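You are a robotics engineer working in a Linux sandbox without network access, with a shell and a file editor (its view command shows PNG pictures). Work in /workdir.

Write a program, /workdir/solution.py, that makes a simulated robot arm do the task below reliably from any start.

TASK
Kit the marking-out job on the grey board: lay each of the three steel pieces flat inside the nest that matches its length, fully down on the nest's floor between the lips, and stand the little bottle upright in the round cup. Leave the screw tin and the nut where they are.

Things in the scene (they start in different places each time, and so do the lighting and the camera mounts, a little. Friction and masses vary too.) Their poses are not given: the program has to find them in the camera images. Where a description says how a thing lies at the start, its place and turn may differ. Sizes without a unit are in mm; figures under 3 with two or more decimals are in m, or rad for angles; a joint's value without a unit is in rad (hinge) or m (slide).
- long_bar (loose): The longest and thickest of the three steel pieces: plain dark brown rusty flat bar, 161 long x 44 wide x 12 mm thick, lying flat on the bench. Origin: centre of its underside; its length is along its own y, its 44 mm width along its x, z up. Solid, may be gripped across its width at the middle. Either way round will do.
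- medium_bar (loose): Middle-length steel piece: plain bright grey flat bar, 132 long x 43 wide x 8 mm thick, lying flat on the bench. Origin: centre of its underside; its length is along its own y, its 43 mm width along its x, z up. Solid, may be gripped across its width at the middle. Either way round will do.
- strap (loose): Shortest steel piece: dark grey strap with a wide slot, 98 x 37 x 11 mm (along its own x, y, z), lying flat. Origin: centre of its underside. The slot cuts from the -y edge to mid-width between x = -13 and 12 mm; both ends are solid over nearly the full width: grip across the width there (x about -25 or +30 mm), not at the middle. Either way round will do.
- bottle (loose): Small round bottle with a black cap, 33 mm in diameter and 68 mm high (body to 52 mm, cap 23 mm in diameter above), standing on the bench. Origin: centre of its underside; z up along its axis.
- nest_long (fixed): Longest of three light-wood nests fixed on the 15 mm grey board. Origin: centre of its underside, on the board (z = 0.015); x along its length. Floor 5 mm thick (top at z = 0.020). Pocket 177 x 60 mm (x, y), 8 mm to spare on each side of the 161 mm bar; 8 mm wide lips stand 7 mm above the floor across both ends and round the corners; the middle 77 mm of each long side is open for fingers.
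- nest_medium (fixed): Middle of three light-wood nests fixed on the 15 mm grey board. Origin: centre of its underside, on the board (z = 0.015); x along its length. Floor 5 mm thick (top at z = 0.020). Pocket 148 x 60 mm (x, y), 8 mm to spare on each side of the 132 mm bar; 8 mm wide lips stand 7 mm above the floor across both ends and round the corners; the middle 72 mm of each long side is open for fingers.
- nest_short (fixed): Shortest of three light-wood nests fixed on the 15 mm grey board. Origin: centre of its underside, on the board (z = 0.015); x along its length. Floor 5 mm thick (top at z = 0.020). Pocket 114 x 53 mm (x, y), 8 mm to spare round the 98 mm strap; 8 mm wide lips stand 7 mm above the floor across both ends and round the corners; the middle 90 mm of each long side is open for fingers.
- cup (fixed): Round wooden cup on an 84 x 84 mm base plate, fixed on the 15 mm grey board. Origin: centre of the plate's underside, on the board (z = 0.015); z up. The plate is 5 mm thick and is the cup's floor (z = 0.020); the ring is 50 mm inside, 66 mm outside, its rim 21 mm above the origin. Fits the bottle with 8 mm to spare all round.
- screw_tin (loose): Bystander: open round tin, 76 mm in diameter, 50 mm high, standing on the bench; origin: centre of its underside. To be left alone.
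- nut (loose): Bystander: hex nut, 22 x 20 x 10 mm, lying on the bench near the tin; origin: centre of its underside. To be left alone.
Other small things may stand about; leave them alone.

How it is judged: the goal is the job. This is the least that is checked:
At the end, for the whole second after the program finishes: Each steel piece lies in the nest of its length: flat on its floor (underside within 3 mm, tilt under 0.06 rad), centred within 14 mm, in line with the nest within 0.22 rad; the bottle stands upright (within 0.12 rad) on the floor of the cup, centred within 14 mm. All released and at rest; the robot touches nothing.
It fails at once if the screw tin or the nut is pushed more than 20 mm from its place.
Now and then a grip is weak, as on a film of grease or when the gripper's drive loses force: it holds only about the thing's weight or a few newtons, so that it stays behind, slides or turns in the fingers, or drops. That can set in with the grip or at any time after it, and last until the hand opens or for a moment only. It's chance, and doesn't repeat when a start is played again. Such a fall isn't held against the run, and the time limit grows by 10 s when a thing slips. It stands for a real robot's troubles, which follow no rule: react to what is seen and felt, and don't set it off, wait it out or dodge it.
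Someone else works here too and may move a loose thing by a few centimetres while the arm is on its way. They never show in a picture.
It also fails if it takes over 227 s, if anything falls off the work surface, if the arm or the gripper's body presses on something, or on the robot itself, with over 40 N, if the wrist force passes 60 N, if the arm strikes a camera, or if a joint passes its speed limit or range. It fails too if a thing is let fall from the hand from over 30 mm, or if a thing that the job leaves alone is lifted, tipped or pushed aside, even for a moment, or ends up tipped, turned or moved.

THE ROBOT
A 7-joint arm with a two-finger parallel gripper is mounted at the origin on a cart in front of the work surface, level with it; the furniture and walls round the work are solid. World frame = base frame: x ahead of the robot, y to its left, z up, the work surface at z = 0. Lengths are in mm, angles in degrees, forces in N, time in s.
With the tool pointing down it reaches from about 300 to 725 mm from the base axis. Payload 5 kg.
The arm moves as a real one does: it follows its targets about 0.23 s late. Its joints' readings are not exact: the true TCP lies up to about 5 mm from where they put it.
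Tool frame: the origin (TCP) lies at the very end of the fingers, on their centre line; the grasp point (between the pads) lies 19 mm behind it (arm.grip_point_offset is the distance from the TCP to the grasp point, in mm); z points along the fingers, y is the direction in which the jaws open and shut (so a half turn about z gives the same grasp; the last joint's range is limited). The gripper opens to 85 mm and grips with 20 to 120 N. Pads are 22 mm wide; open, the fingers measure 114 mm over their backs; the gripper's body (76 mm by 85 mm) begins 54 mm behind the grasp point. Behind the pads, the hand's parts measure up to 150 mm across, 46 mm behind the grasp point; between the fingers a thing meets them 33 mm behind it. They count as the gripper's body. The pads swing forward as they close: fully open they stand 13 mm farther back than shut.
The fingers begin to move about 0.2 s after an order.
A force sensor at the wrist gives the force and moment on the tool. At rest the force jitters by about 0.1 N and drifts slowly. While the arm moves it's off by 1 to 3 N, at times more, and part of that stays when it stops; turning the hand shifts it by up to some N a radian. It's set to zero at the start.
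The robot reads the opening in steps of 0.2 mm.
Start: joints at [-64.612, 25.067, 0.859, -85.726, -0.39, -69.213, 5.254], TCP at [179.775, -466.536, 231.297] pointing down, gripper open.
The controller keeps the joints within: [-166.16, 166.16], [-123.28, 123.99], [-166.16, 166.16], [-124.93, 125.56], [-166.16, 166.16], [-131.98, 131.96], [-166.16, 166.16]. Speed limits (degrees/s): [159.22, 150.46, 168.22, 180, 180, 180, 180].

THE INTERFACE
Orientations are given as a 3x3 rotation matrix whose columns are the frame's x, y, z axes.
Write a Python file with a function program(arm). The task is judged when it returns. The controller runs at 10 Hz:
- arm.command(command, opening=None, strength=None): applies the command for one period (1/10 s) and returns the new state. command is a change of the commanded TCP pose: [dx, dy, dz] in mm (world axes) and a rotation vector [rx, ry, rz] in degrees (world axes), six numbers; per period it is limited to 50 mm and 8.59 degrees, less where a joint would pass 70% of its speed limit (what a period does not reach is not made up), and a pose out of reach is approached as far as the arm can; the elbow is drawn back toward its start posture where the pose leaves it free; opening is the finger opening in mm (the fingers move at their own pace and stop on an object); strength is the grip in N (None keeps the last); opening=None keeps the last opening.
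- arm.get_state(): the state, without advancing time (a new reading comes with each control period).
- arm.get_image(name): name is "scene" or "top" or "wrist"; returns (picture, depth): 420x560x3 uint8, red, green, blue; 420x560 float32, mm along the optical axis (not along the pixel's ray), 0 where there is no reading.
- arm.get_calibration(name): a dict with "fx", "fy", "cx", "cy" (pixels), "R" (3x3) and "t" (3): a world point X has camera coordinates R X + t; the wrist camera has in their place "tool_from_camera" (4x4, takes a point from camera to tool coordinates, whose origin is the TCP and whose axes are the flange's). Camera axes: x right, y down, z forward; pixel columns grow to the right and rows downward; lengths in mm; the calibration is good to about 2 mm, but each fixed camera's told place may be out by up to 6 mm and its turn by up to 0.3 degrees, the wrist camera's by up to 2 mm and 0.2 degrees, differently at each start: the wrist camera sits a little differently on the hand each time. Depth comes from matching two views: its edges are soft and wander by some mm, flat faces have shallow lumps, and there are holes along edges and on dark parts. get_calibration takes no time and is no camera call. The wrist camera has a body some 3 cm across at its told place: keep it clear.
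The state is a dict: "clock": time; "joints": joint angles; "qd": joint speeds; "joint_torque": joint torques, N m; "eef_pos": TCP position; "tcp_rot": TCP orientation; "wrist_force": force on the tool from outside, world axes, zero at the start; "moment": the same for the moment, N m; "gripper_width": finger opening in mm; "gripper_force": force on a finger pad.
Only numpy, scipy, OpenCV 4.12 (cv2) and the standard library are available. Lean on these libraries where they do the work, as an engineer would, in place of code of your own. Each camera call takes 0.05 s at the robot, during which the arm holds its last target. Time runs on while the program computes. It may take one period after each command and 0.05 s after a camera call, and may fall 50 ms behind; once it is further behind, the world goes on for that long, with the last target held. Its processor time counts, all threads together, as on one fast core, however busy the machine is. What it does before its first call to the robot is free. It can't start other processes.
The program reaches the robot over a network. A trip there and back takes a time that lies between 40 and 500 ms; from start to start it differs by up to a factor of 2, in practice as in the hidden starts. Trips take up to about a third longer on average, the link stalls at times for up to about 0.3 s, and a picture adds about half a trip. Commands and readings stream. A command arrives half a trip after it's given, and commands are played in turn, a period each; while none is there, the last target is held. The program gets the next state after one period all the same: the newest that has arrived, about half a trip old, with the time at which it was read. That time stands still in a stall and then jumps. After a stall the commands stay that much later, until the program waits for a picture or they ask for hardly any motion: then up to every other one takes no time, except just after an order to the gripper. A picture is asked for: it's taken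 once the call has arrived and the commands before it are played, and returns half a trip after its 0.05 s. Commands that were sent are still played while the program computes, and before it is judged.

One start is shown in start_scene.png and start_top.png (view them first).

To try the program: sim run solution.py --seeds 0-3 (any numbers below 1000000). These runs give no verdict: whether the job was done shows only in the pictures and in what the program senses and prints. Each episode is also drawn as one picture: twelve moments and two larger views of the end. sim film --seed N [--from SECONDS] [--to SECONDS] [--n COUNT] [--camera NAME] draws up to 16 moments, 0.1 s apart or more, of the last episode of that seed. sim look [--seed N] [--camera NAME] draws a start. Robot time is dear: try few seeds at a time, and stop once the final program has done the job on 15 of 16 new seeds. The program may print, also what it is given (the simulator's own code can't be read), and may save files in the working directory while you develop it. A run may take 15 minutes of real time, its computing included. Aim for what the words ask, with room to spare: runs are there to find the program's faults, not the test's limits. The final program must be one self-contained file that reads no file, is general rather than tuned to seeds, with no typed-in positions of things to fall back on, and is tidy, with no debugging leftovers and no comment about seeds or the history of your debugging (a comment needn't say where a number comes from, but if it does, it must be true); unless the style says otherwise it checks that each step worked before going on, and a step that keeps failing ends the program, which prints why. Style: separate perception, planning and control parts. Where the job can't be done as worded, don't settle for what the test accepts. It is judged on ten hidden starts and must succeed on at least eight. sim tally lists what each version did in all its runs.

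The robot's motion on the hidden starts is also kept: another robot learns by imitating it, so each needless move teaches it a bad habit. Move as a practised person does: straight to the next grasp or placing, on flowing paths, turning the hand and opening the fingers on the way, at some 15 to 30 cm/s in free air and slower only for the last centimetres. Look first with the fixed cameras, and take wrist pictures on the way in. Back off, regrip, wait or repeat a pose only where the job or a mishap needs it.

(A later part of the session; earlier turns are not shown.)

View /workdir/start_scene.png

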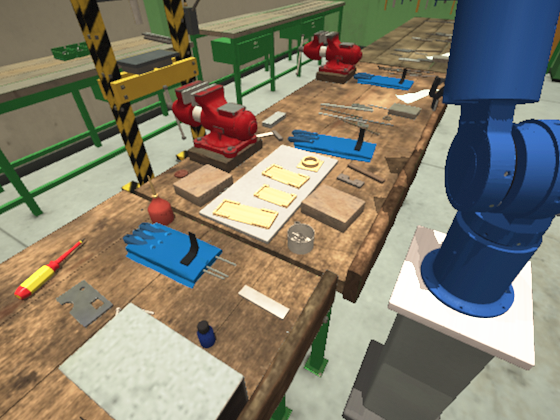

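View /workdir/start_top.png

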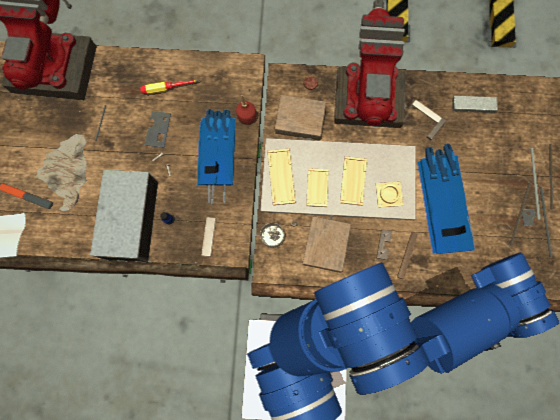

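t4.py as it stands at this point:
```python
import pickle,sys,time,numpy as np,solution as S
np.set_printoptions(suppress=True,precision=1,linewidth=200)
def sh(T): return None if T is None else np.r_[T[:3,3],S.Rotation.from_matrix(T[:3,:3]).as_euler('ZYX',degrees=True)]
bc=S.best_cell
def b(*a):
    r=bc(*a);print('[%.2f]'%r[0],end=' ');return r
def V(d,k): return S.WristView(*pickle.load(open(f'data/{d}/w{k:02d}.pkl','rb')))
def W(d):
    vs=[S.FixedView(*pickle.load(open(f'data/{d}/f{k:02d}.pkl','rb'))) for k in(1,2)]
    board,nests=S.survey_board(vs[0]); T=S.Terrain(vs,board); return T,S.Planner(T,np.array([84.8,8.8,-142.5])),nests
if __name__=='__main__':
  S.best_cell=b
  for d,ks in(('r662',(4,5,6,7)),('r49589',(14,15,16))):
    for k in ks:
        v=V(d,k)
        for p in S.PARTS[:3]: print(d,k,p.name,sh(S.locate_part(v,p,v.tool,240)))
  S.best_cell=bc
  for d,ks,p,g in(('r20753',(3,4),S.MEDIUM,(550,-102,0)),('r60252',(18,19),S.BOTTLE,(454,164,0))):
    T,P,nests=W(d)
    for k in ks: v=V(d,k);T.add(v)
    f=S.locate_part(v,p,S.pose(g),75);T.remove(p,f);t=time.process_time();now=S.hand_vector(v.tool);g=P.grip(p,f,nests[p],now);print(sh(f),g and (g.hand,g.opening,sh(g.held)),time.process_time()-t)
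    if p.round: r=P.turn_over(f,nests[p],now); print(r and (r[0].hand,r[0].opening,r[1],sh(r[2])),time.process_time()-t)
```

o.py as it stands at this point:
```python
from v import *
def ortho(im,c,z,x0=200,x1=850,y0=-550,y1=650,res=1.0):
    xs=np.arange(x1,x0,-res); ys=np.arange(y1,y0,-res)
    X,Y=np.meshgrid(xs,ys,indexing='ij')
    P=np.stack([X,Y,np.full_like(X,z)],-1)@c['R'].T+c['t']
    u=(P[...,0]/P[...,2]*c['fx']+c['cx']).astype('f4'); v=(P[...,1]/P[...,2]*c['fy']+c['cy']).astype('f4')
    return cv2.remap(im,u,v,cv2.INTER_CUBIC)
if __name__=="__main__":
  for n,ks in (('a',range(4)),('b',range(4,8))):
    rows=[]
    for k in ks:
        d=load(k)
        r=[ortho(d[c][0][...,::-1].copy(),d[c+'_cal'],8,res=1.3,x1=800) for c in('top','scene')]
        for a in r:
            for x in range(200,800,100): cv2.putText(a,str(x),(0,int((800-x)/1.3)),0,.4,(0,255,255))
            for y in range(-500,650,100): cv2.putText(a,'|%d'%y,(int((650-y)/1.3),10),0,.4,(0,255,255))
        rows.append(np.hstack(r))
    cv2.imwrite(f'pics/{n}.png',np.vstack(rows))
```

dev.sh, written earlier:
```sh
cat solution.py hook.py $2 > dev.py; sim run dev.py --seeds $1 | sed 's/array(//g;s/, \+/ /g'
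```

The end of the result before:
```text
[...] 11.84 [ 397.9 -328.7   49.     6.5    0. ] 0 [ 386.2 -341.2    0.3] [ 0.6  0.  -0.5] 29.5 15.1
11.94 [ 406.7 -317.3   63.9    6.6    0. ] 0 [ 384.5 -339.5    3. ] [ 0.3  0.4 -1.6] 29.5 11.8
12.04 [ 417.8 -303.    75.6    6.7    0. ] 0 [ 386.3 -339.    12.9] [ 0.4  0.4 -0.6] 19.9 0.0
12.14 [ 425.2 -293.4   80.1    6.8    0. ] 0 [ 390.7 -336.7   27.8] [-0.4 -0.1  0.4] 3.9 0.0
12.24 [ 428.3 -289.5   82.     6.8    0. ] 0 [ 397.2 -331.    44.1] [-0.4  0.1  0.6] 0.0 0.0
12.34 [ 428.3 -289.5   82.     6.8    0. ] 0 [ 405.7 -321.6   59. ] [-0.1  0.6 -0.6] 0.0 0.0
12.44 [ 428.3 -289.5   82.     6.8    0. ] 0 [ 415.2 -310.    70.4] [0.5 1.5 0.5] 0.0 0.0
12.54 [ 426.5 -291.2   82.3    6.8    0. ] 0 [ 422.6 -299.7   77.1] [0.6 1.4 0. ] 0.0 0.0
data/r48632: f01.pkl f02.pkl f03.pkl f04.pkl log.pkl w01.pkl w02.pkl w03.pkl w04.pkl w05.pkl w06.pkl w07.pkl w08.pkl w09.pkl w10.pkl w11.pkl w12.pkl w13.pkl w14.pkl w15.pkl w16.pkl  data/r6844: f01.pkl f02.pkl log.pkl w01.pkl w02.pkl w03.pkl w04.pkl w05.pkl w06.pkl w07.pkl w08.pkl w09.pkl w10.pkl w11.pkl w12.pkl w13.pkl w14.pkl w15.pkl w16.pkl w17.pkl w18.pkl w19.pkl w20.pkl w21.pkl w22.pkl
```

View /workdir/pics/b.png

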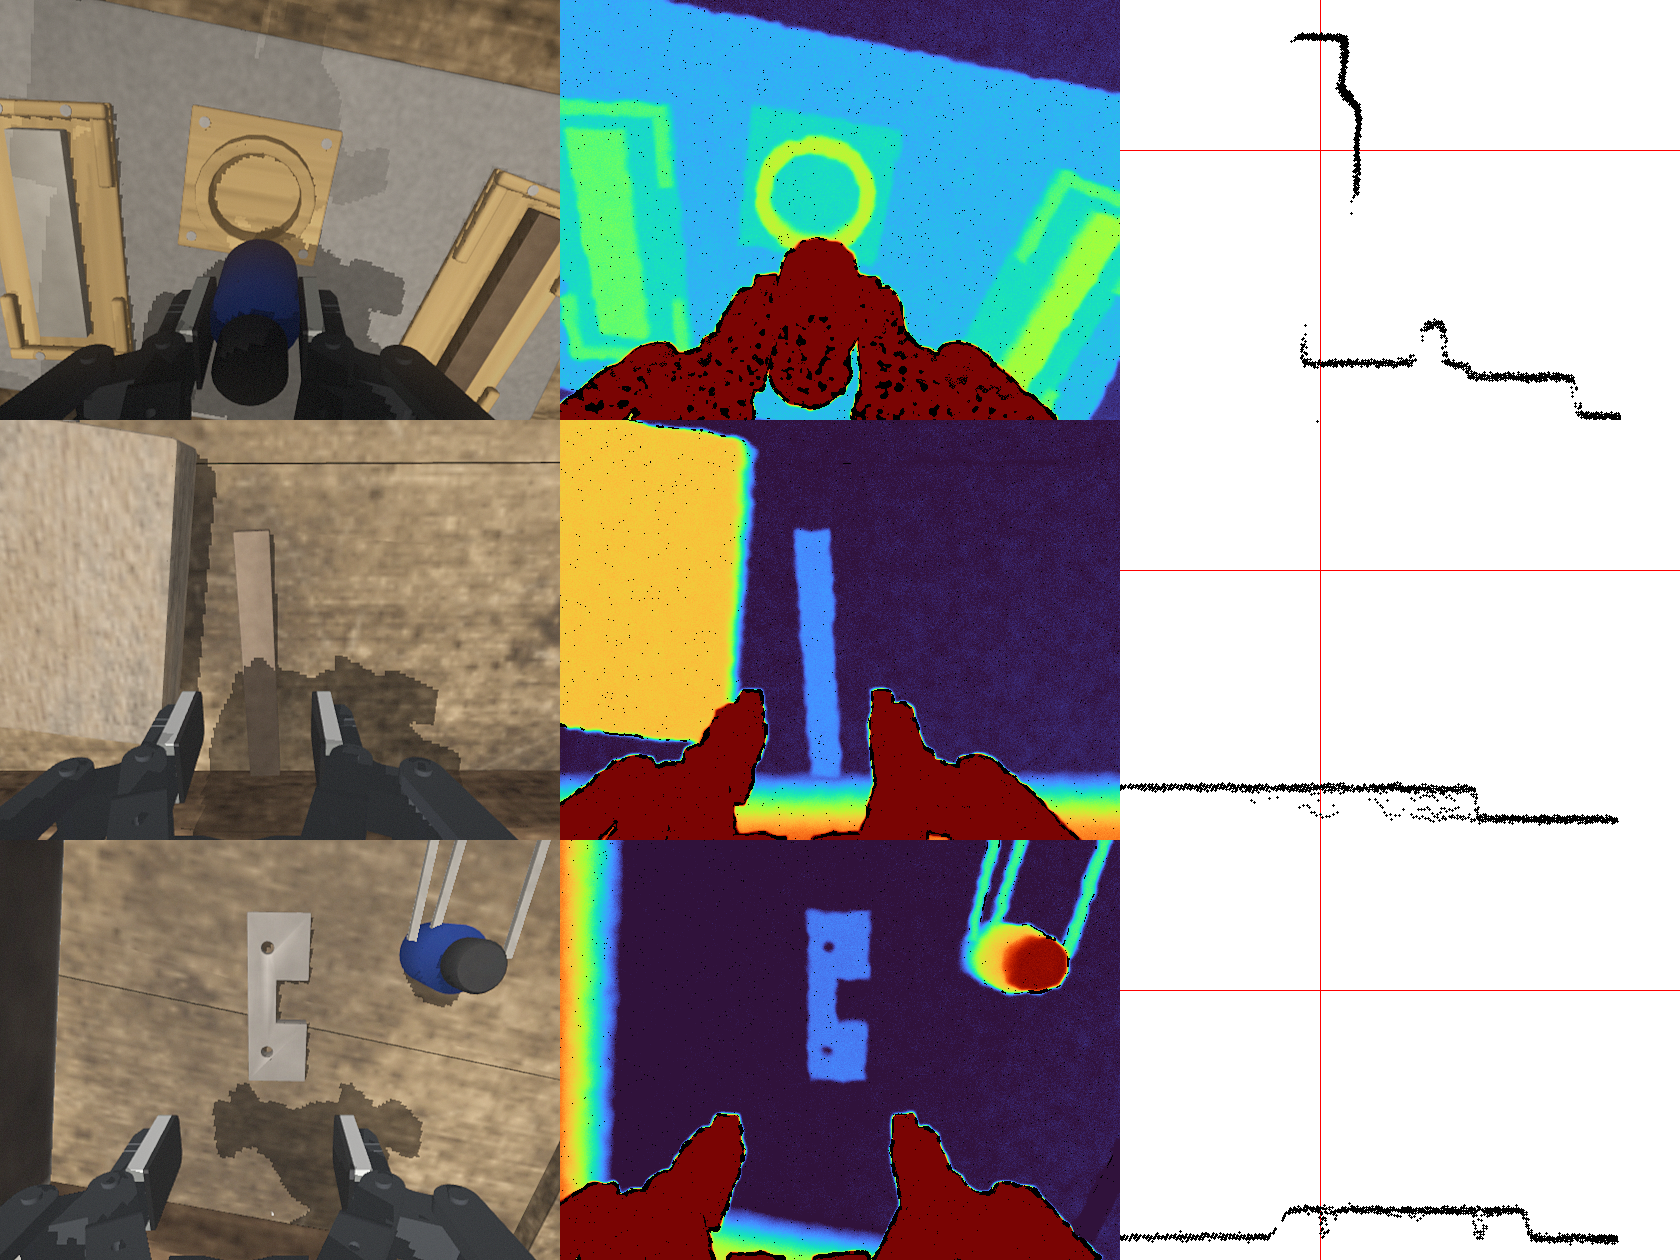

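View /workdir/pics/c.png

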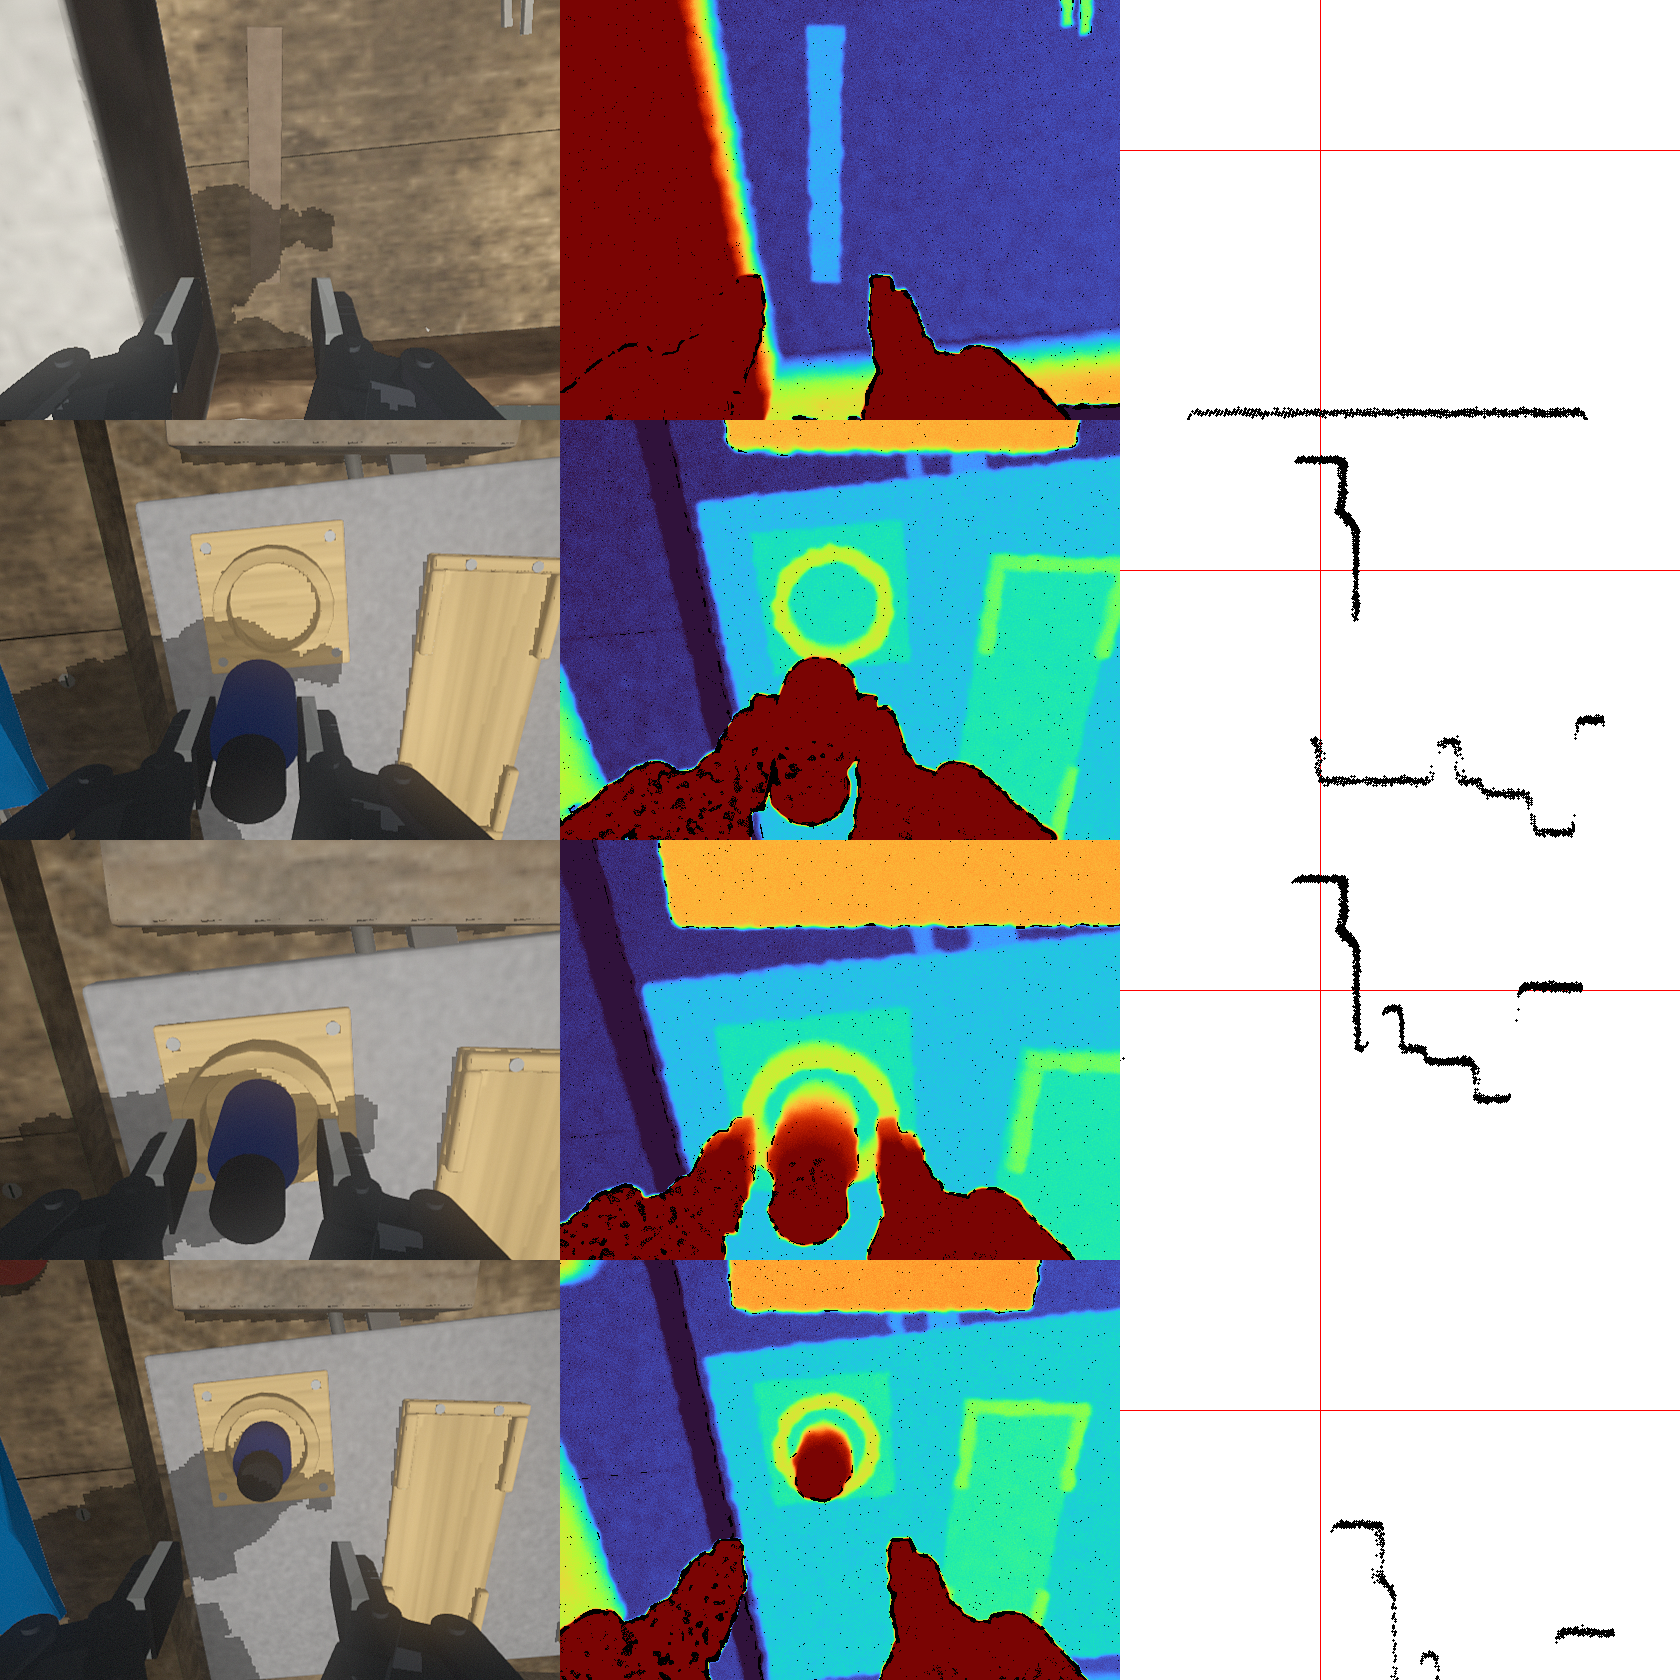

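```bash
cd /workdir; cat > t6.py <<'E'
from t4 import *
import glob,cv2
np.set_printoptions(precision=2)
def pads(im,dep,cal,w):
    L=S.apply(cal['tool_from_camera'],S.camera_points(dep,cal))[dep>0]; g=im[dep>0].astype(float).mean(1)
    x,y,z=L.T; z=z-(-S.pad_setback(w)); out=[]
    for sg in(1,-1):
        m=(abs(x-11)<5)&(y*sg>w/2+2)&(y*sg<w/2+5.5)&(z>-52)&(z<-15)
        if m.sum()<50: out+=[np.nan]*3;continue
        lo=np.median(g[m&(z<-45)]); hi=np.median(g[m&(z>-33)])
        b=g[m]>(lo+hi)/2; zz=np.sort(z[m]); e=zz[min((~b).sum(),len(zz)-1)]
        out+=[np.median(x[m&(z>-35)]),e,hi/lo]
    return np.array(out)
for d in sorted(glob.glob('data/r*')):
    log=pickle.load(open(d+'/log.pkl','rb')); P=np.array([s['eef_pos'] for _,_,s in log]); print(d)
    for k in (1,2,3,4,7):
        im,dep,cal,T=pickle.load(open(f'{d}/w{k:02d}.pkl','rb'))
        i=np.argsort(np.linalg.norm(P-T[:3,3],axis=1))[0]; w=log[i][2]['gripper_width']
        v=S.WristView(im,dep,cal,T); z=v.points[:,2]; h=np.histogram(z,np.arange(5,25,.2)); bz=h[1][np.argmax(h[0])]
        h=np.histogram(z,np.arange(-9,5,.2)); b0=h[1][np.argmax(h[0])]
        print('  ',k,round(w,1),pads(im,dep,cal,w),'bench %.1f board %.1f'%(b0,bz),T[2,3].round())
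E
python3 t6.py 2>/dev/null
```

```text
data/r20753
   1 53.9 [ 11.87 -40.21   3.09  11.92 -38.08   3.14] bench -1.0 board 7.0 93.0
   2 28.9 [ 11.82 -39.05   3.84  11.63 -37.86   3.9 ] bench -1.8 board 12.6 80.0
   3 44.1 [ 11.98 -39.84   3.9   11.91 -38.76   4.06] bench -9.0 board 12.6 21.0
   4 59.0 [ 11.96 -39.21   3.08  11.67 -37.83   3.18] bench -3.6 board 7.8 94.0
   7 59.0 [ 11.71 -38.89   3.42  11.75 -37.98   3.62] bench -1.0 board 14.2 112.0
data/r27517
   1 59.0 [ 12.37 -40.75   2.58  12.28 -40.37   2.61] bench -0.6 board 10.2 94.0
   2 33.2 [ 12.39 -39.78   3.02  12.26 -39.7    3.03] bench -1.4 board 13.2 81.0
   3 49.0 [ 12.34 -39.87   3.05  12.08 -38.99   3.06] bench -1.4 board 13.4 22.0
   4 42.4 [ 12.05 -40.64   2.88  12.12 -40.72   2.88] bench -0.6 board 14.4 95.0
   7 53.9 [ 12.33 -39.37   2.59  12.2  -39.74   2.62] bench -0.8 board 7.0 95.0
data/r32042
   1 42.4 [ 11.79 -37.93   2.92  11.63 -39.95   2.96] bench -0.6 board 11.4 94.0
   2 19.1 [ 11.89 -37.71   3.74  11.33 -39.23   3.53] bench -1.6 board 13.8 82.0
   3 32.6 [ 11.54 -37.72   3.6   11.72 -39.53   3.58] bench -2.0 board 13.4 24.0
   4 59.0 [ 11.77 -38.37   3.02  11.41 -39.53   3.06] bench -0.6 board 6.6 94.0
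   7 45.9 [ 11.77 -37.96   2.82  11.43 -40.04   2.88] bench -0.8 board 7.2 93.0
data/r41009
   1 42.4 [ 11.09 -38.74   3.28  11.08 -36.86   3.05] bench -1.0 board 10.6 95.0
   2 19.1 [ 10.92 -38.5    3.31  11.34 -36.75   3.48] bench -2.4 board 13.0 82.0
   3 32.6 [ 10.97 -39.63   3.47  11.15 -37.35   3.78] bench -2.0 board 12.8 23.0
   4 53.9 [ 10.97 -39.8    2.93  11.   -37.     3.05] bench -1.6 board 6.6 94.0
   7 59.0 [ 11.01 -39.05   2.82  11.13 -36.89   3.02] bench -1.0 board 10.0 95.0
data/r46556
   1 42.4 [ 11.02 -38.52   3.16  10.65 -39.07   3.14] bench -2.6 board 24.2 95.0
   2 19.1 [ 11.15 -40.25   3.58  10.95 -39.66   3.68] bench -3.8 board 10.8 82.0
   3 32.6 [ 10.87 -39.32   3.82  10.72 -38.65   3.81] bench -3.6 board 11.8 20.0
   4 53.9 [ 10.86 -39.76   3.1   10.82 -38.29   3.28] bench -1.4 board 6.8 93.0
   7 59.0 [ 10.94 -39.95   3.05  10.7  -38.36   3.08] bench -3.8 board 7.6 94.0
data/r48632
   1 53.9 [ 10.87 -39.61   3.22  10.54 -38.3    2.84] bench -2.4 board 5.6 93.0
   2 53.9 [ 10.63 -38.77   3.53  10.65 -38.3    2.83] bench -2.0 board 6.4 91.0
   3 53.9 [ 10.83 -39.2    3.5   10.55 -39.21   2.83] bench -1.8 board 6.2 91.0
   4 29.1 [ 10.64 -39.51   3.69  10.74 -39.16   3.7 ] bench -2.8 board 12.2 80.0
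   7 85.1 [ 10.55 -39.5    3.16  10.46 -38.13   3.21] bench -0.4 board 14.0 200.0
data/r49300
   1 53.9 [ 10.69 -39.52   3.15  10.82 -40.15   3.14] bench -0.2 board 7.6 94.0
   2 28.9 [ 10.76 -39.93   3.91  10.88 -38.51   3.73] bench -3.2 board 12.6 81.0
   3 44.1 [ 10.54 -39.43   3.84  10.68 -39.82   3.75] bench -3.2 board 12.6 23.0
   4 42.4 [ 10.76 -39.23   2.98  10.65 -39.2    3.01] bench -0.4 board 11.2 95.0
   7 59.0 [ 10.57 -40.15   3.01  10.52 -38.75   3.01] bench -1.6 board 9.8 95.0
data/r49473
   1 59.0 [ 11.37 -38.24   2.82  11.24 -40.15   2.84] bench 0.2 board 12.0 94.0
   2 33.8 [ 11.08 -38.78   3.18  10.87 -39.57   3.23] bench -0.6 board 14.0 81.0
   3 49.0 [ 11.24 -38.41   3.17  11.09 -40.57   3.18] bench -1.2 board 13.8 24.0
   4 42.4 [ 11.24 -38.21   2.74  11.05 -40.37   2.75] bench 0.6 board 13.0 95.0
   7 53.9 [ 11.15 -38.17   3.02  11.26 -40.38   3.01] bench -0.0 board 14.8 94.0
data/r49589
   1 53.9 [ 13.34 -37.91   3.15  13.18 -37.55   3.2 ] bench -2.8 board 5.2 93.0
   2 29.1 [ 12.94 -37.66   3.9   13.14 -39.01   3.8 ] bench -2.2 board 11.2 80.0
   3 44.1 [ 13.39 -38.29   3.88  12.91 -38.1    4.02] bench -9.0 board 11.4 20.0
   4 42.4 [ 13.48 -37.5    3.06  12.84 -38.49   3.02] bench -2.6 board 9.8 95.0
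   7 59.0 [ 13.01 -36.6    2.93  13.1  -38.79   3.01] bench -3.0 board 7.8 95.0
data/r60252
   1 53.9 [ 12.08 -37.16   2.95  12.19 -38.55   3.06] bench -3.6 board 5.0 93.0
   2 29.1 [ 11.89 -37.64   2.76  11.82 -36.98   3.5 ] bench -3.8 board 10.0 80.0
   3 44.1 [ 11.96 -37.02   2.97  11.66 -37.95   3.56] bench -9.0 board 10.2 20.0
   4 59.0 [ 11.88 -37.08   2.84  12.11 -37.02   3.  ] bench -3.6 board 7.2 93.0
   7 33.6 [ 11.92 -36.5    3.03  11.68 -37.8    3.39] bench -3.6 board 11.2 110.0
data/r662
   1 53.9 [ 12.27 -39.32   4.25  12.02 -40.97   3.98] bench 0.4 board 8.4 93.0
   2 28.7 [ 12.16 -39.57   5.77  11.86 -40.63   5.78] bench 0.8 board 14.6 80.0
   3 44.1 [ 12.19 -39.39   5.82  11.82 -41.52   4.9 ] bench -9.0 board 14.4 23.0
   4 59.0 [ 12.3  -39.63   4.06  12.26 -40.92   3.71] bench 1.0 board 11.8 94.0
   7 59.0 [ 12.44 -40.05   4.82  12.19 -39.57   4.98] bench 1.2 board 15.8 113.0
data/r6844
   1 53.9 [ 11.16 -39.99   2.84  11.17 -38.48   2.73] bench -0.8 board 7.2 93.0
   2 28.7 [ 11.36 -39.35   3.16  11.18 -39.59   3.14] bench -1.6 board 12.8 100.0
   3 44.1 [ 11.24 -39.33   3.03  11.01 -38.59   3.55] bench -1.6 board 13.0 22.0
   4 59.0 [ 11.12 -40.55   2.45  11.32 -38.63   2.78] bench -1.0 board 10.0 94.0
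   7 42.4 [ 11.33 -39.97   2.66  10.96 -38.33   2.31] bench -0.8 board 10.4 116.0
data/r70693
   1 53.9 [ 12.23 -36.8    3.69  11.81 -35.31   2.95] bench -4.4 board 7.4 93.0
   2 29.1 [ 12.19 -35.75   4.76  11.8  -36.21   4.26] bench -5.0 board 9.4 80.0
   3 44.1 [ 11.95 -36.66   4.61  12.01 -36.01   4.45] bench -9.0 board 9.8 18.0
   4 42.4 [ 12.02 -36.19   3.53  11.84 -36.56   3.18] bench -4.4 board 7.8 95.0
   7 59.0 [ 12.4  -36.67   3.43  11.92 -35.76   2.84] bench -5.6 board 5.2 94.0
data/r79343
   1 53.9 [ 12.08 -32.35   2.13  11.66 -38.75   2.99] bench -2.0 board 6.2 93.0
   2 28.9 [ 11.88 -32.45   3.31  11.51 -39.42   3.51] bench -3.2 board 12.2 80.0
   3 44.1 [ 12.01 -33.07   3.65  11.68 -37.86   3.71] bench -3.0 board 12.0 20.0
   4 42.4 [ 11.83 -31.71   2.16  11.96 -37.79   2.9 ] bench -2.2 board 9.4 95.0
   7 59.0 [ 12.04 -32.18   2.44  11.67 -38.2    2.9 ] bench -1.8 board 9.4 94.0
```

```bash
cd /workdir; sim tally | tail -8; cat > t7.py <<'E'
from t4 import *
import cv2
from o import ortho
d='r48632'
A=[pickle.load(open(f'data/{d}/f{k:02d}.pkl','rb')) for k in(1,2)]; vs=[S.FixedView(*a) for a in A]
board,n=S.survey_board(vs[0]); S.best_cell=b; g=S.survey_parts(vs,board); print({p.name:sh(T) for p,T in g.items()})
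rows=[]
for v,a in zip(vs,A):
    bl,pu,z=v.bench_tints(9.); rust=np.clip(np.minimum(bl/.08+pu/.06-1,(0.26-bl)/.06),-1,1); bench=(z>-18)&(z<26)&~S.grow(board,2)&(bl<.55)
    f=lambda x:cv2.cvtColor(cv2.resize(x.clip(0,255).astype('u1')[::-1,::-1],None,fx=2,fy=2,interpolation=0),8)
    rows.append(np.hstack([ortho(a[0][...,::-1].copy(),a[2],9,160,820,-660,660,1.5),f(np.where(bench,rust,-.3)*127+128)]))
im=pickle.load(open('data/r79343/w01.pkl','rb'))[0]
rows.append(cv2.resize(im[250:400,60:500,::-1],None,fx=4,fy=4))
cv2.imwrite('pics/a.png',np.vstack(rows))
E
python3 t7.py
```

View /workdir/pics/a.png

```text
version 5, dev.py: 1 runs, on seeds 0; peak wrist force 44 N, highest fall 39 mm, largest shift of a thing to be left alone 0 mm
version 6, dev.py: 4 runs, on seeds 0-3; peak wrist force 41 N, highest fall 8 mm, largest shift of a thing to be left alone 0 mm
version 7, dev.py: 4 runs, on seeds 4-7; peak wrist force 68 N, highest fall 68 mm, largest shift of a thing to be left alone 7 mm
version 8, dev.py: 4 runs, on seeds 4-7; peak wrist force 62 N, highest fall 51 mm, largest shift of a thing to be left alone 0 mm
version 9, dev.py: 3 runs, on seeds 5-7; peak wrist force 60 N, highest fall 32 mm, largest shift of a thing to be left alone 35 mm
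version 10, dev.py: 3 runs, on seeds 5-7; peak wrist force 60 N, highest fall 43 mm, largest shift of a thing to be left alone 0 mm
version 11, dev.py: 6 runs, on seeds 100-105; peak wrist force 60 N, highest fall 0 mm, largest shift of a thing to be left alone 0 mm
The program as it stands hasn't run.
[1.19] [1.38] [0.58] [0.40] {'medium bar': array([ 394., -360.,    0.,    6.,    0.,    0.]), 'strap': array([439., 285.,   0., -24.,   0.,   0.]), 'long bar': array([409., -24.,   0.,  -6.,   0.,   0.]), 'bottle': array([ 349., -279.,    0.,    0.,    0.,    0.])}
```

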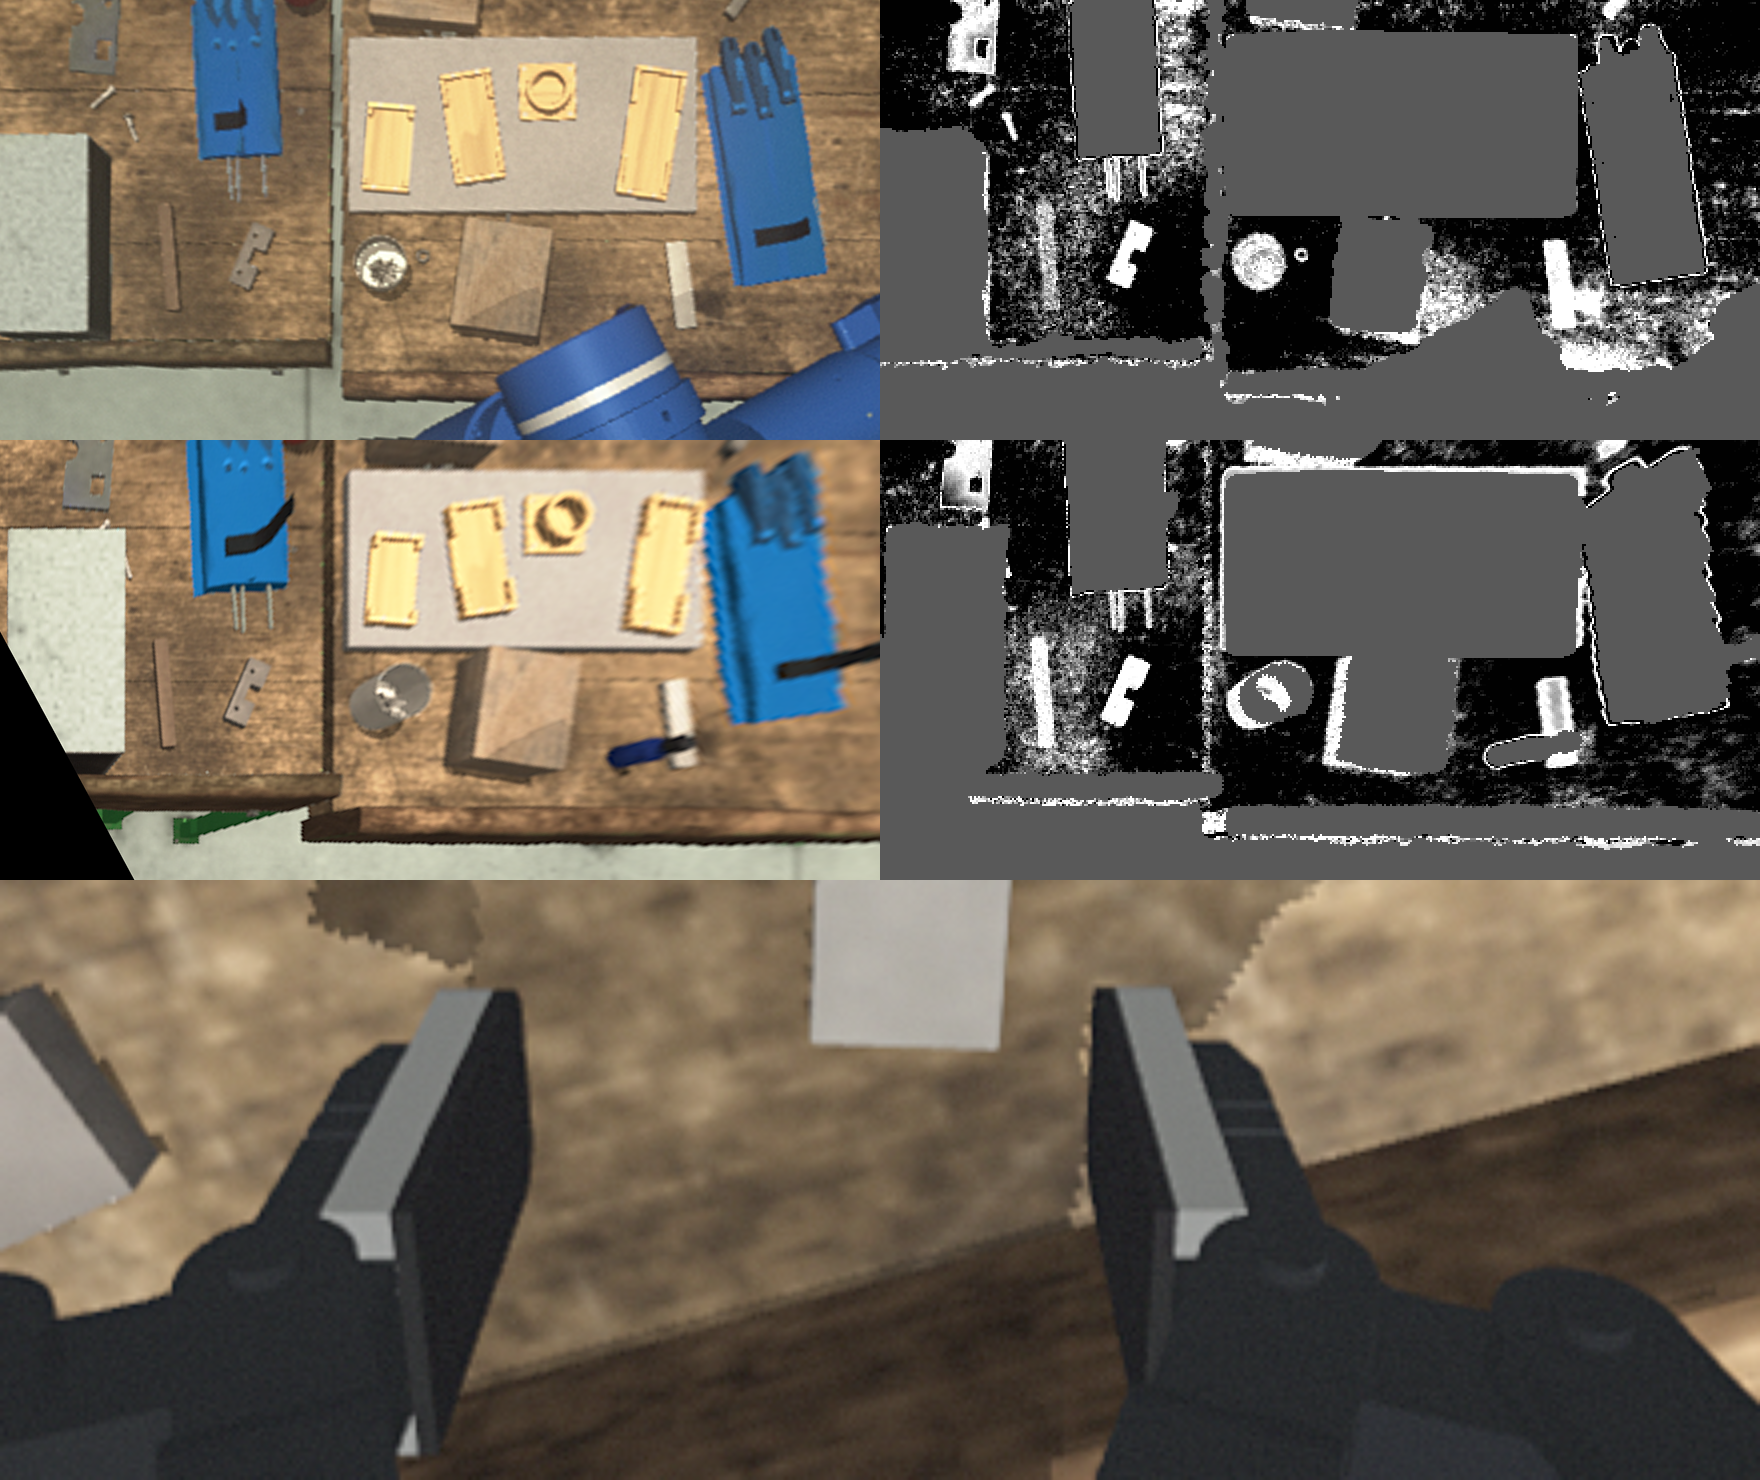

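```bash
cd /workdir && sed -n 1,420p solution.py
```

```bash
cd /workdir && sed -n 420,840p solution.py
```

```bash
cd /workdir && sed -n 840,1300p solution.py
```

```bash
cd /workdir && for f in hook.py dev.sh ed.py t1.py t4.py t6.py t7.py inj.py wv.py lg.py; do echo "## $f"; cat $f; done; ls data; sim tally
```

```text
"""Kit the marking-out job: three steel pieces into their nests, the bottle into its cup.

Perception  colour in the fixed cameras finds things roughly, wrist depth finds them exactly.
Planning    picks grips and routes that keep hand, camera and load clear of a height map.
Control     streams smooth moves, watches force and grip, and checks every step.

Lengths are in mm and angles in degrees. A thing's pose is a 4x4 matrix with its origin at the
centre of its underside, z up and x along its length. A hand pose is (x, y, z, yaw, pitch, roll).
"""
from dataclasses import dataclass
from itertools import product

import cv2
import numpy as np
from scipy import ndimage
from scipy.optimize import least_squares
from scipy.spatial.distance import cdist
from scipy.spatial.transform import Rotation
from scipy.special import expit

cv2.setNumThreads(1)


# ======================================================================== the job and the robot

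@dataclass(frozen=True)
class Part:
    name: str
    length: float
    width: float        # across the steel itself, which for the bars is less than the listed width
    height: float
    pocket: tuple       # inside size of its nest or cup
    finger_gap: float   # open stretch in each long side of the nest
    grips: tuple        # (place along the length, cost) of each allowed grip
    tip_height: float   # fingertips above the underside when gripped
    slot: float = 0.0   # half length of a cut-away middle, with some to spare

    @property
    def outline(self):
        return self.length, self.width, self.slot

    @property
    def round(self):
        return self.finger_gap == 0


BAR_GRIPS = ((0, 0), (-9, 2), (9, 2), (-17, 5), (17, 5), (-32, 20), (32, 24), (-46, 28), (46, 32))
LONG = Part("long bar", 161, 18.5, 12, (177, 60), 77, BAR_GRIPS, 2.5)
MEDIUM = Part("medium bar", 131, 30, 8, (148, 60), 72, BAR_GRIPS, 1.5)
STRAP = Part("strap", 98, 35, 11, (114, 53), 90, ((-25, 0), (-29, 2), (25, 12), (29, 14)), 2.5, 16.0)
BOTTLE = Part("bottle", 33, 33, 68, (50, 50), 0, (), 23.0)
PARTS = (LONG, MEDIUM, STRAP, BOTTLE)

BOARD_TOP, PLATE, LIP_HEIGHT, LIP_WIDTH = 15.0, 5.0, 7.0, 8.0
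CUP_PLATE, CUP_RING_HEIGHT = 84.0, 16.0
BOTTLE_BODY, BOTTLE_CAP = 52.0, 23.0
PAD_HALF = 11.0
SHOULDER_HEIGHT, UPPER_ARM, FOREARM, WRIST_TO_TCP = 331.0, 420.0, 341.0, 359.0
WORK_RADIUS = (290.0, 780.0)


class StepFailed(Exception):
    """A step did not work, but may when it is tried again."""


class Blocked(StepFailed):
    """There is no room to grip a part."""


class Bumped(StepFailed):
    """A move was broken off: something was touched, or the load shifted."""


class Dropped(StepFailed):
    """The load left the fingers at this place."""

    def __init__(self, where):
        super().__init__("it slipped from the fingers")
        self.where = where


class GiveUp(Exception):
    """The job cannot go on."""


def pose(position=(0, 0, 0), yaw=0.0, pitch=0.0, roll=0.0):
    """4x4 pose; a positive pitch raises the x axis."""
    T = np.eye(4)
    T[:3, :3] = Rotation.from_euler("ZYX", [yaw, -pitch, roll], degrees=True).as_matrix()
    T[:3, 3] = position
    return T


def pose_from_axes(origin, x, z):
    T = np.eye(4)
    T[:3] = np.column_stack([x, np.cross(z, x), z, origin])
    return T


def apply(T, points):
    return points @ T[:3, :3].T + T[:3, 3]


def inv(T):
    return np.linalg.inv(T)


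def unit(v):
    return v / np.linalg.norm(v)


def wrap(angle, period=360.0):
    return (angle + period / 2) % period - period / 2


def bearing(v):
    return np.degrees(np.arctan2(v[1], v[0]))


def tilt(T):
    return np.degrees(np.arccos(np.clip(T[2, 2], -1, 1)))


def hand_matrix(hand):
    return pose(hand[:3], hand[3], hand[4], hand[5] + 180)


def hand_vector(T):
    """Hand pose of a tool frame. The yaw is counted on from the arm's bearing, so that turning
    evenly from one yaw to another keeps the last joint inside its range."""
    outward, pitch = bearing(T[:, 3]), np.degrees(np.arcsin(np.clip(T[2, 0], -1, 1)))
    yaw, roll = outward + wrap(bearing(T[:, 0]) - outward), bearing((-T[2, 2], -T[2, 1]))
    return np.array([*T[:3, 3], yaw, pitch, roll])


def pad_setback(opening):
    """How far the fingertips stand behind the TCP at this opening."""
    return 57.0 - np.sqrt(57.0 ** 2 - (opening / 2 - 5.4) ** 2)


def box_distance(x, y, length, width):
    """Signed distance to the outline of a centred rectangle, negative inside."""
    return np.maximum(np.abs(x) - length / 2, np.abs(y) - width / 2)


def in_plane(xy, x, y, yaw):
    """Coordinates of points in the plane frame at (x, y) turned by yaw."""
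    c, s = np.cos(np.radians(yaw)), np.sin(np.radians(yaw))
    dx, dy = xy[..., 0] - x, xy[..., 1] - y
    return c * dx + s * dy, c * dy - s * dx


# =================================================================================== perception

class Grid:
    """Cells over the bench; rows run along x and columns along y."""

    def __init__(self, low, high, step):
        self.low, self.step = np.array(low, float), step
        axes = [np.arange(a, b, step) for a, b in zip(low, high)]
        self.xy = np.stack(np.meshgrid(*axes, indexing="ij"), -1)
        self.shape = self.xy.shape[:2]

    def index(self, points):
        ij = np.rint((points[..., :2] - self.low) / self.step).astype(int)
        ij = np.clip(ij, 0, np.array(self.shape) - 1)
        return ij[..., 0], ij[..., 1]

    def window(self, centre, radius):
        (i0, i1), (j0, j1) = self.index(np.array([centre[:2] - radius, centre[:2] + radius]))
        return slice(i0, i1 + 1), slice(j0, j1 + 1)

    def heights(self, points, highest=False):
        """Mean or greatest height of the points in each cell, NaN where there are none."""
        cell = np.ravel_multi_index(self.index(points), self.shape)
        size = self.shape[0] * self.shape[1]
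        if highest:
            z = np.full(size, np.nan)
            np.fmax.at(z, cell, points[:, 2])
        else:
            count = np.bincount(cell, minlength=size)
            z = np.bincount(cell, points[:, 2], size) / np.where(count, count, np.nan)
        z = z.reshape(self.shape).astype(np.float32)
        z[[0, -1]] = z[:, [0, -1]] = np.nan     # points off the grid pile up in its border
        return z


def fill_pinholes(z):
    """Give empty cells with enough filled neighbours the mean of those."""
    seen = ~np.isnan(z)
    share, total = cv2.blur(seen.astype(np.float32), (3, 3)), cv2.blur(np.nan_to_num(z), (3, 3))
    return np.where(seen | (share < 0.4), z, total / np.maximum(share, 0.4))


def disc(radius_cells):
    size = 2 * int(round(radius_cells)) + 1
    return cv2.getStructuringElement(cv2.MORPH_ELLIPSE, (size, size))


def grow(mask, radius_cells):
    return cv2.dilate(mask.astype(np.uint8), disc(radius_cells)) > 0


def tints(rgb):
    """Blueness and purpleness as log colour ratios, which shadows hardly change."""
    r, g, b = np.moveaxis(np.log(rgb.astype(np.float32) + 3), -1, 0)
    return b - g, r + b - 2 * g


def is_navy(rgb):
    blue, purple = tints(rgb)
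    return (blue > 0.25) & (purple > 0.12)


def camera_points(depth, calibration, stride=1):
    v, u = np.mgrid[:depth.shape[0]:stride, :depth.shape[1]:stride]
    z = depth[::stride, ::stride]
    return np.stack([(u - calibration["cx"]) / calibration["fx"] * z,
                     (v - calibration["cy"]) / calibration["fy"] * z, z], -1)


def rectangle_scores(evidence, step, shape, yaws, allowed=True):
    """Score, up to 2, of a (length, width, slot) outline at each yaw and allowed cell. Evidence is
    +1 where a cell looks like the thing and -1 where it looks like what the thing lies on. Only
    the likeliest centres are tried; the others score 0."""
    def lattice(xs, ys, weight):
        xy = np.array(list(product(xs, ys)))
        return np.column_stack([xy, np.full(len(xy), weight / len(xy))])

    length, width, slot = shape
    along = np.linspace(-1, 1, 16) * (length / 2 - 3)
    across = np.linspace(-1, 1, 4) * (width / 2 - 3)
    both = np.array([-1, 1])
    probes = np.vstack([lattice(along[np.abs(along) >= slot], across, 1.0),
                        lattice(along, both * (width / 2 + 5), -0.6),
                        lattice(both * (length / 2 + 5), across, -0.4)])
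    promise = np.where(allowed, cv2.blur(evidence, (int(width / step),) * 2), -1)
    centres = np.argpartition(-promise, 900, axis=None)[:900]
    i, j = np.unravel_index(centres[promise.flat[centres] > -0.3], evidence.shape)
    border = int((length + width) / 2 / step) + 3
    padded = np.pad(cv2.GaussianBlur(evidence, (3, 3), 0), border)
    flat = np.ravel_multi_index((i + border, j + border), padded.shape)
    scores = np.zeros((len(yaws), *evidence.shape), np.float32)
    for k, yaw in enumerate(yaws):
        di, dj = np.rint(np.array(in_plane(probes, 0, 0, -yaw)) / step).astype(int)
        scores[k, i, j] = padded.take(flat[:, None] + di * padded.shape[1] + dj) @ probes[:, 2].astype(np.float32)
    return scores


def best_cell(scores, grid, yaws):
    k, i, j = np.unravel_index(np.argmax(scores), scores.shape)
    return scores[k, i, j], (*grid.xy[i, j], yaws[k])


class FixedView:
    """One fixed camera's picture, laid flat on the bench."""

    GRID = Grid((160, -660), (820, 660), 3.0)
    IN_REACH = np.abs(np.linalg.norm(GRID.xy, axis=-1) - np.mean(WORK_RADIUS)) < np.ptp(WORK_RADIUS) / 2

    def __init__(self, picture, depth, calibration, tcp):
        self.picture, self.calibration = picture, calibration
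        world = (camera_points(depth, calibration) - calibration["t"]) @ calibration["R"]
        z = world[..., 2]
        near_hand = (np.linalg.norm(world[..., :2] - tcp[:2], axis=-1) < 120) & (z > tcp[2] - 15)
        robot = grow((depth > 0) & ((z > 280) | near_hand), 5)
        self.points = world[(depth > 0) & ~robot]
        nearest = ndimage.distance_transform_edt(depth == 0, return_distances=False, return_indices=True)
        self.z = np.where(robot, 1000, cv2.medianBlur(z[tuple(nearest)].astype(np.float32), 3))

    def flatten(self, level):
        """Blueness, purpleness and seen height of each grid cell taken at this level."""
        c = self.calibration
        p = np.dstack([self.GRID.xy, np.full(self.GRID.shape, level)]) @ c["R"].T + c["t"]
        u = (p[..., 0] / p[..., 2] * c["fx"] + c["cx"]).astype(np.float32)
        v = (p[..., 1] / p[..., 2] * c["fy"] + c["cy"]).astype(np.float32)
        blue, purple = tints(cv2.remap(self.picture, u, v, cv2.INTER_LINEAR))
        return blue, purple, cv2.remap(self.z, u, v, cv2.INTER_NEAREST, borderValue=1000)

    def bench_tints(self, level):
        """As flatten, with the tints taken relative to the bare bench."""
        blue, purple, z = self.flatten(level)
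        bench = np.abs(z) < 7
        return blue - np.median(blue[bench]), purple - np.median(purple[bench]), z


def survey_board(top):
    """Mask of the grey board and the rough pose of each part's nest."""
    grid = top.GRID
    blue, _, z = top.bench_tints(BOARD_TOP + PLATE)
    level = cv2.medianBlur(z, 5)
    grey = (blue > 0.15) & (blue < 0.55) & (level > 2) & (level < 35)
    labels, count = ndimage.label(ndimage.binary_opening(grey, disc(1)))
    if count == 0:
        raise GiveUp("the grey board is not in view")
    grey = labels == 1 + np.argmax(np.bincount(labels.ravel())[1:])
    board = np.zeros(grid.shape, np.uint8)
    cv2.fillConvexPoly(board, cv2.convexHull(cv2.findNonZero(grey.astype(np.uint8))), 1)
    board = board > 0
    wood = np.clip((np.median(blue[grey]) - blue - 0.13) / 0.07, -1, 1)
    wood = np.where(board, wood, -0.7).astype(np.float32)

    i, j = ndimage.find_objects(board.astype(int))[0]
    around = Grid(grid.xy[i.start, j.start], grid.xy[i.stop - 1, j.stop - 1] + 1, grid.step)
    wood, yaws, nests = wood[i, j].copy(), np.arange(-90, 90, 3), {}
    for part in PARTS:
        size = (CUP_PLATE,) * 2 if part.round else np.add(part.pocket, 2 * LIP_WIDTH)
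        score, (x, y, yaw) = best_cell(rectangle_scores(wood, grid.step, (*size, 0), yaws), around, yaws)
        if score < 1.0:
            raise GiveUp(f"no nest for the {part.name} is in view")
        wood[box_distance(*in_plane(around.xy, x, y, yaw), *size) < 2] = -1
        nests[part] = pose((x, y, BOARD_TOP + PLATE), yaw)
    return board, nests


def fuse(top, scene):
    """Join the two fixed cameras' scores. The top camera gives the place; the scene camera, whose
    picture may be offset from it, adds its weight and sees past the arm."""
    nearby = np.array([cv2.dilate(layer, np.ones((11, 11), np.uint8)) for layer in scene])
    return (top + 0.8 * nearby + 0.2 * scene) / 2


def survey_steel(views, board):
    """Rough poses of the steel pieces that lie on the bench."""
    grid, bright, rusty = FixedView.GRID, [], []
    for view in views:
        blue, purple, z = view.bench_tints(9.0)
        bench = (z > -18) & (z < 26) & ~grow(board, 2) & (blue < 0.55)
        rust = np.minimum(blue / 0.08 + purple / 0.06 - 1, (0.26 - blue) / 0.06)
        for maps, likeness in (bright, blue / 0.08 - 1.3), (rusty, rust):
            maps.append(np.where(bench, np.clip(likeness, -1, 1), -0.3).astype(np.float32))

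    yaws, found = np.arange(-90, 90, 6), {}
    for part, maps in (MEDIUM, bright), (STRAP, bright), (LONG, rusty):
        scores = fuse(*(rectangle_scores(m, grid.step, part.outline, yaws, FixedView.IN_REACH) for m in maps))
        score, (x, y, yaw) = best_cell(scores, grid, yaws)
        if score > 0.5:
            found[part] = pose((x, y, 0), yaw)
            taken = box_distance(*in_plane(grid.xy, x, y, yaw), part.length, part.width) < 14
            for evidence in bright + rusty:
                evidence[taken] = -1
    return found


def survey_bottle(views):
    """Rough pose of the one small deep blue thing within reach, or None."""
    grid, shares = FixedView.GRID, []
    for view in views:
        blue, purple, z = view.bench_tints(BOTTLE_BODY / 2)
        navy = (blue > 0.45) & (purple > 0.15) & (z > -18) & (z < 130) & FixedView.IN_REACH
        shares.append(cv2.GaussianBlur(navy.astype(np.float32), (0, 0), 12 / grid.step))
    scores = fuse(*(share[None] for share in shares))
    score, (x, y, _) = best_cell(scores, grid, [0])
    return pose((x, y, 0)) if score > 0.1 else None


def survey_parts(views, board):
    found = survey_steel(views, board)
    bottle = survey_bottle(views)
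    return found if bottle is None else {**found, BOTTLE: bottle}


class WristView:
    """One wrist picture: all its points in the tool frame, and the scene's points in the world."""

    def __init__(self, picture, depth, calibration, tool):
        self.tool = tool
        self.eye = apply(tool, calibration["tool_from_camera"][:3, 3])
        kernel = np.ones((3, 3), np.uint8)
        spread = cv2.dilate(depth, kernel) - cv2.erode(np.where(depth > 0, depth, 1e4), kernel)
        seen, sharp = depth[::2, ::2] > 0, spread[::2, ::2] < 7
        local = apply(calibration["tool_from_camera"], camera_points(depth, calibration, 2))
        x, y, z = np.moveaxis(local, -1, 0)
        hand = grow(seen & (z < 4) & (np.abs(y) < 82) & (np.abs(x) < 30), 4)
        scene = seen & sharp & ~hand
        colours = cv2.blur(picture, (3, 3))[::2, ::2]
        self.local, self.local_colours = local[seen & sharp], colours[seen & sharp]
        self.points, self.colours = apply(tool, local[scene]), colours[scene]

    def near(self, centre, radius):
        return np.linalg.norm(self.points[:, :2] - centre[:2], axis=1) < radius


def locate_steel(view, part, guess, radius):
    """Pose of a steel piece that lies within radius of the guess, on whatever surface, or None."""
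    centre, half = guess[:2, 3], radius + part.length / 2 + 20
    grid = Grid(centre - half, centre + half, 2.0)
    z = fill_pinholes(grid.heights(view.points))
    seen = ~np.isnan(z)
    if seen.sum() < 1000:
        return None
    floor = np.percentile(z[seen & (z > -9)], 10)
    ground = cv2.erode(np.where(seen & (z > floor - 3), z, np.float32(1e3)), np.ones((25, 25), np.uint8))
    ground = cv2.dilate(np.where(ground < 1e3, ground, np.float32(floor)), np.ones((25, 25), np.uint8))
    raised = np.nan_to_num(z - ground - 0.8)
    usable = seen & (raised < part.height + 13)
    evidence = np.where(usable, np.clip(4 * raised / part.height - 2, -1, 1), np.float32(0))

    yaws = np.arange(-90, 90, 4)
    allowed = np.linalg.norm(grid.xy - centre, axis=-1) < radius
    scores = rectangle_scores(evidence, grid.step, part.outline, yaws, allowed)
    score, start = best_cell(scores, grid, yaws)
    if score < 1.35:
        return None

    u, v = in_plane(grid.xy, *start)
    cells = usable & (box_distance(u, v, part.length, part.width) < 7) & (np.abs(u) >= part.slot)
    xy, filled = grid.xy[cells], (evidence[cells] + 1) / 2
    x, y, yaw = least_squares(
        lambda p: expit(-box_distance(*in_plane(xy, *p), part.length, part.width)) - filled, start).x

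    u, v = in_plane(grid.xy, x, y, yaw)
    face = usable & (evidence > 0.5) & (box_distance(u, v, part.length, part.width) < -4)
    A, heights = np.column_stack([np.ones(face.sum()), u[face], v[face]]), z[face]
    top, along, across = least_squares(lambda p: A @ p - heights, [np.median(heights), 0, 0],
                                       loss="cauchy", f_scale=0.5).x
    pitch, roll = np.degrees(np.arctan([along, across]))
    face_pose = pose((x, y, top), yaw, pitch * (abs(pitch) > 1.5), roll * (abs(roll) > 5))
    return face_pose @ pose((0, 0, -part.height))
```

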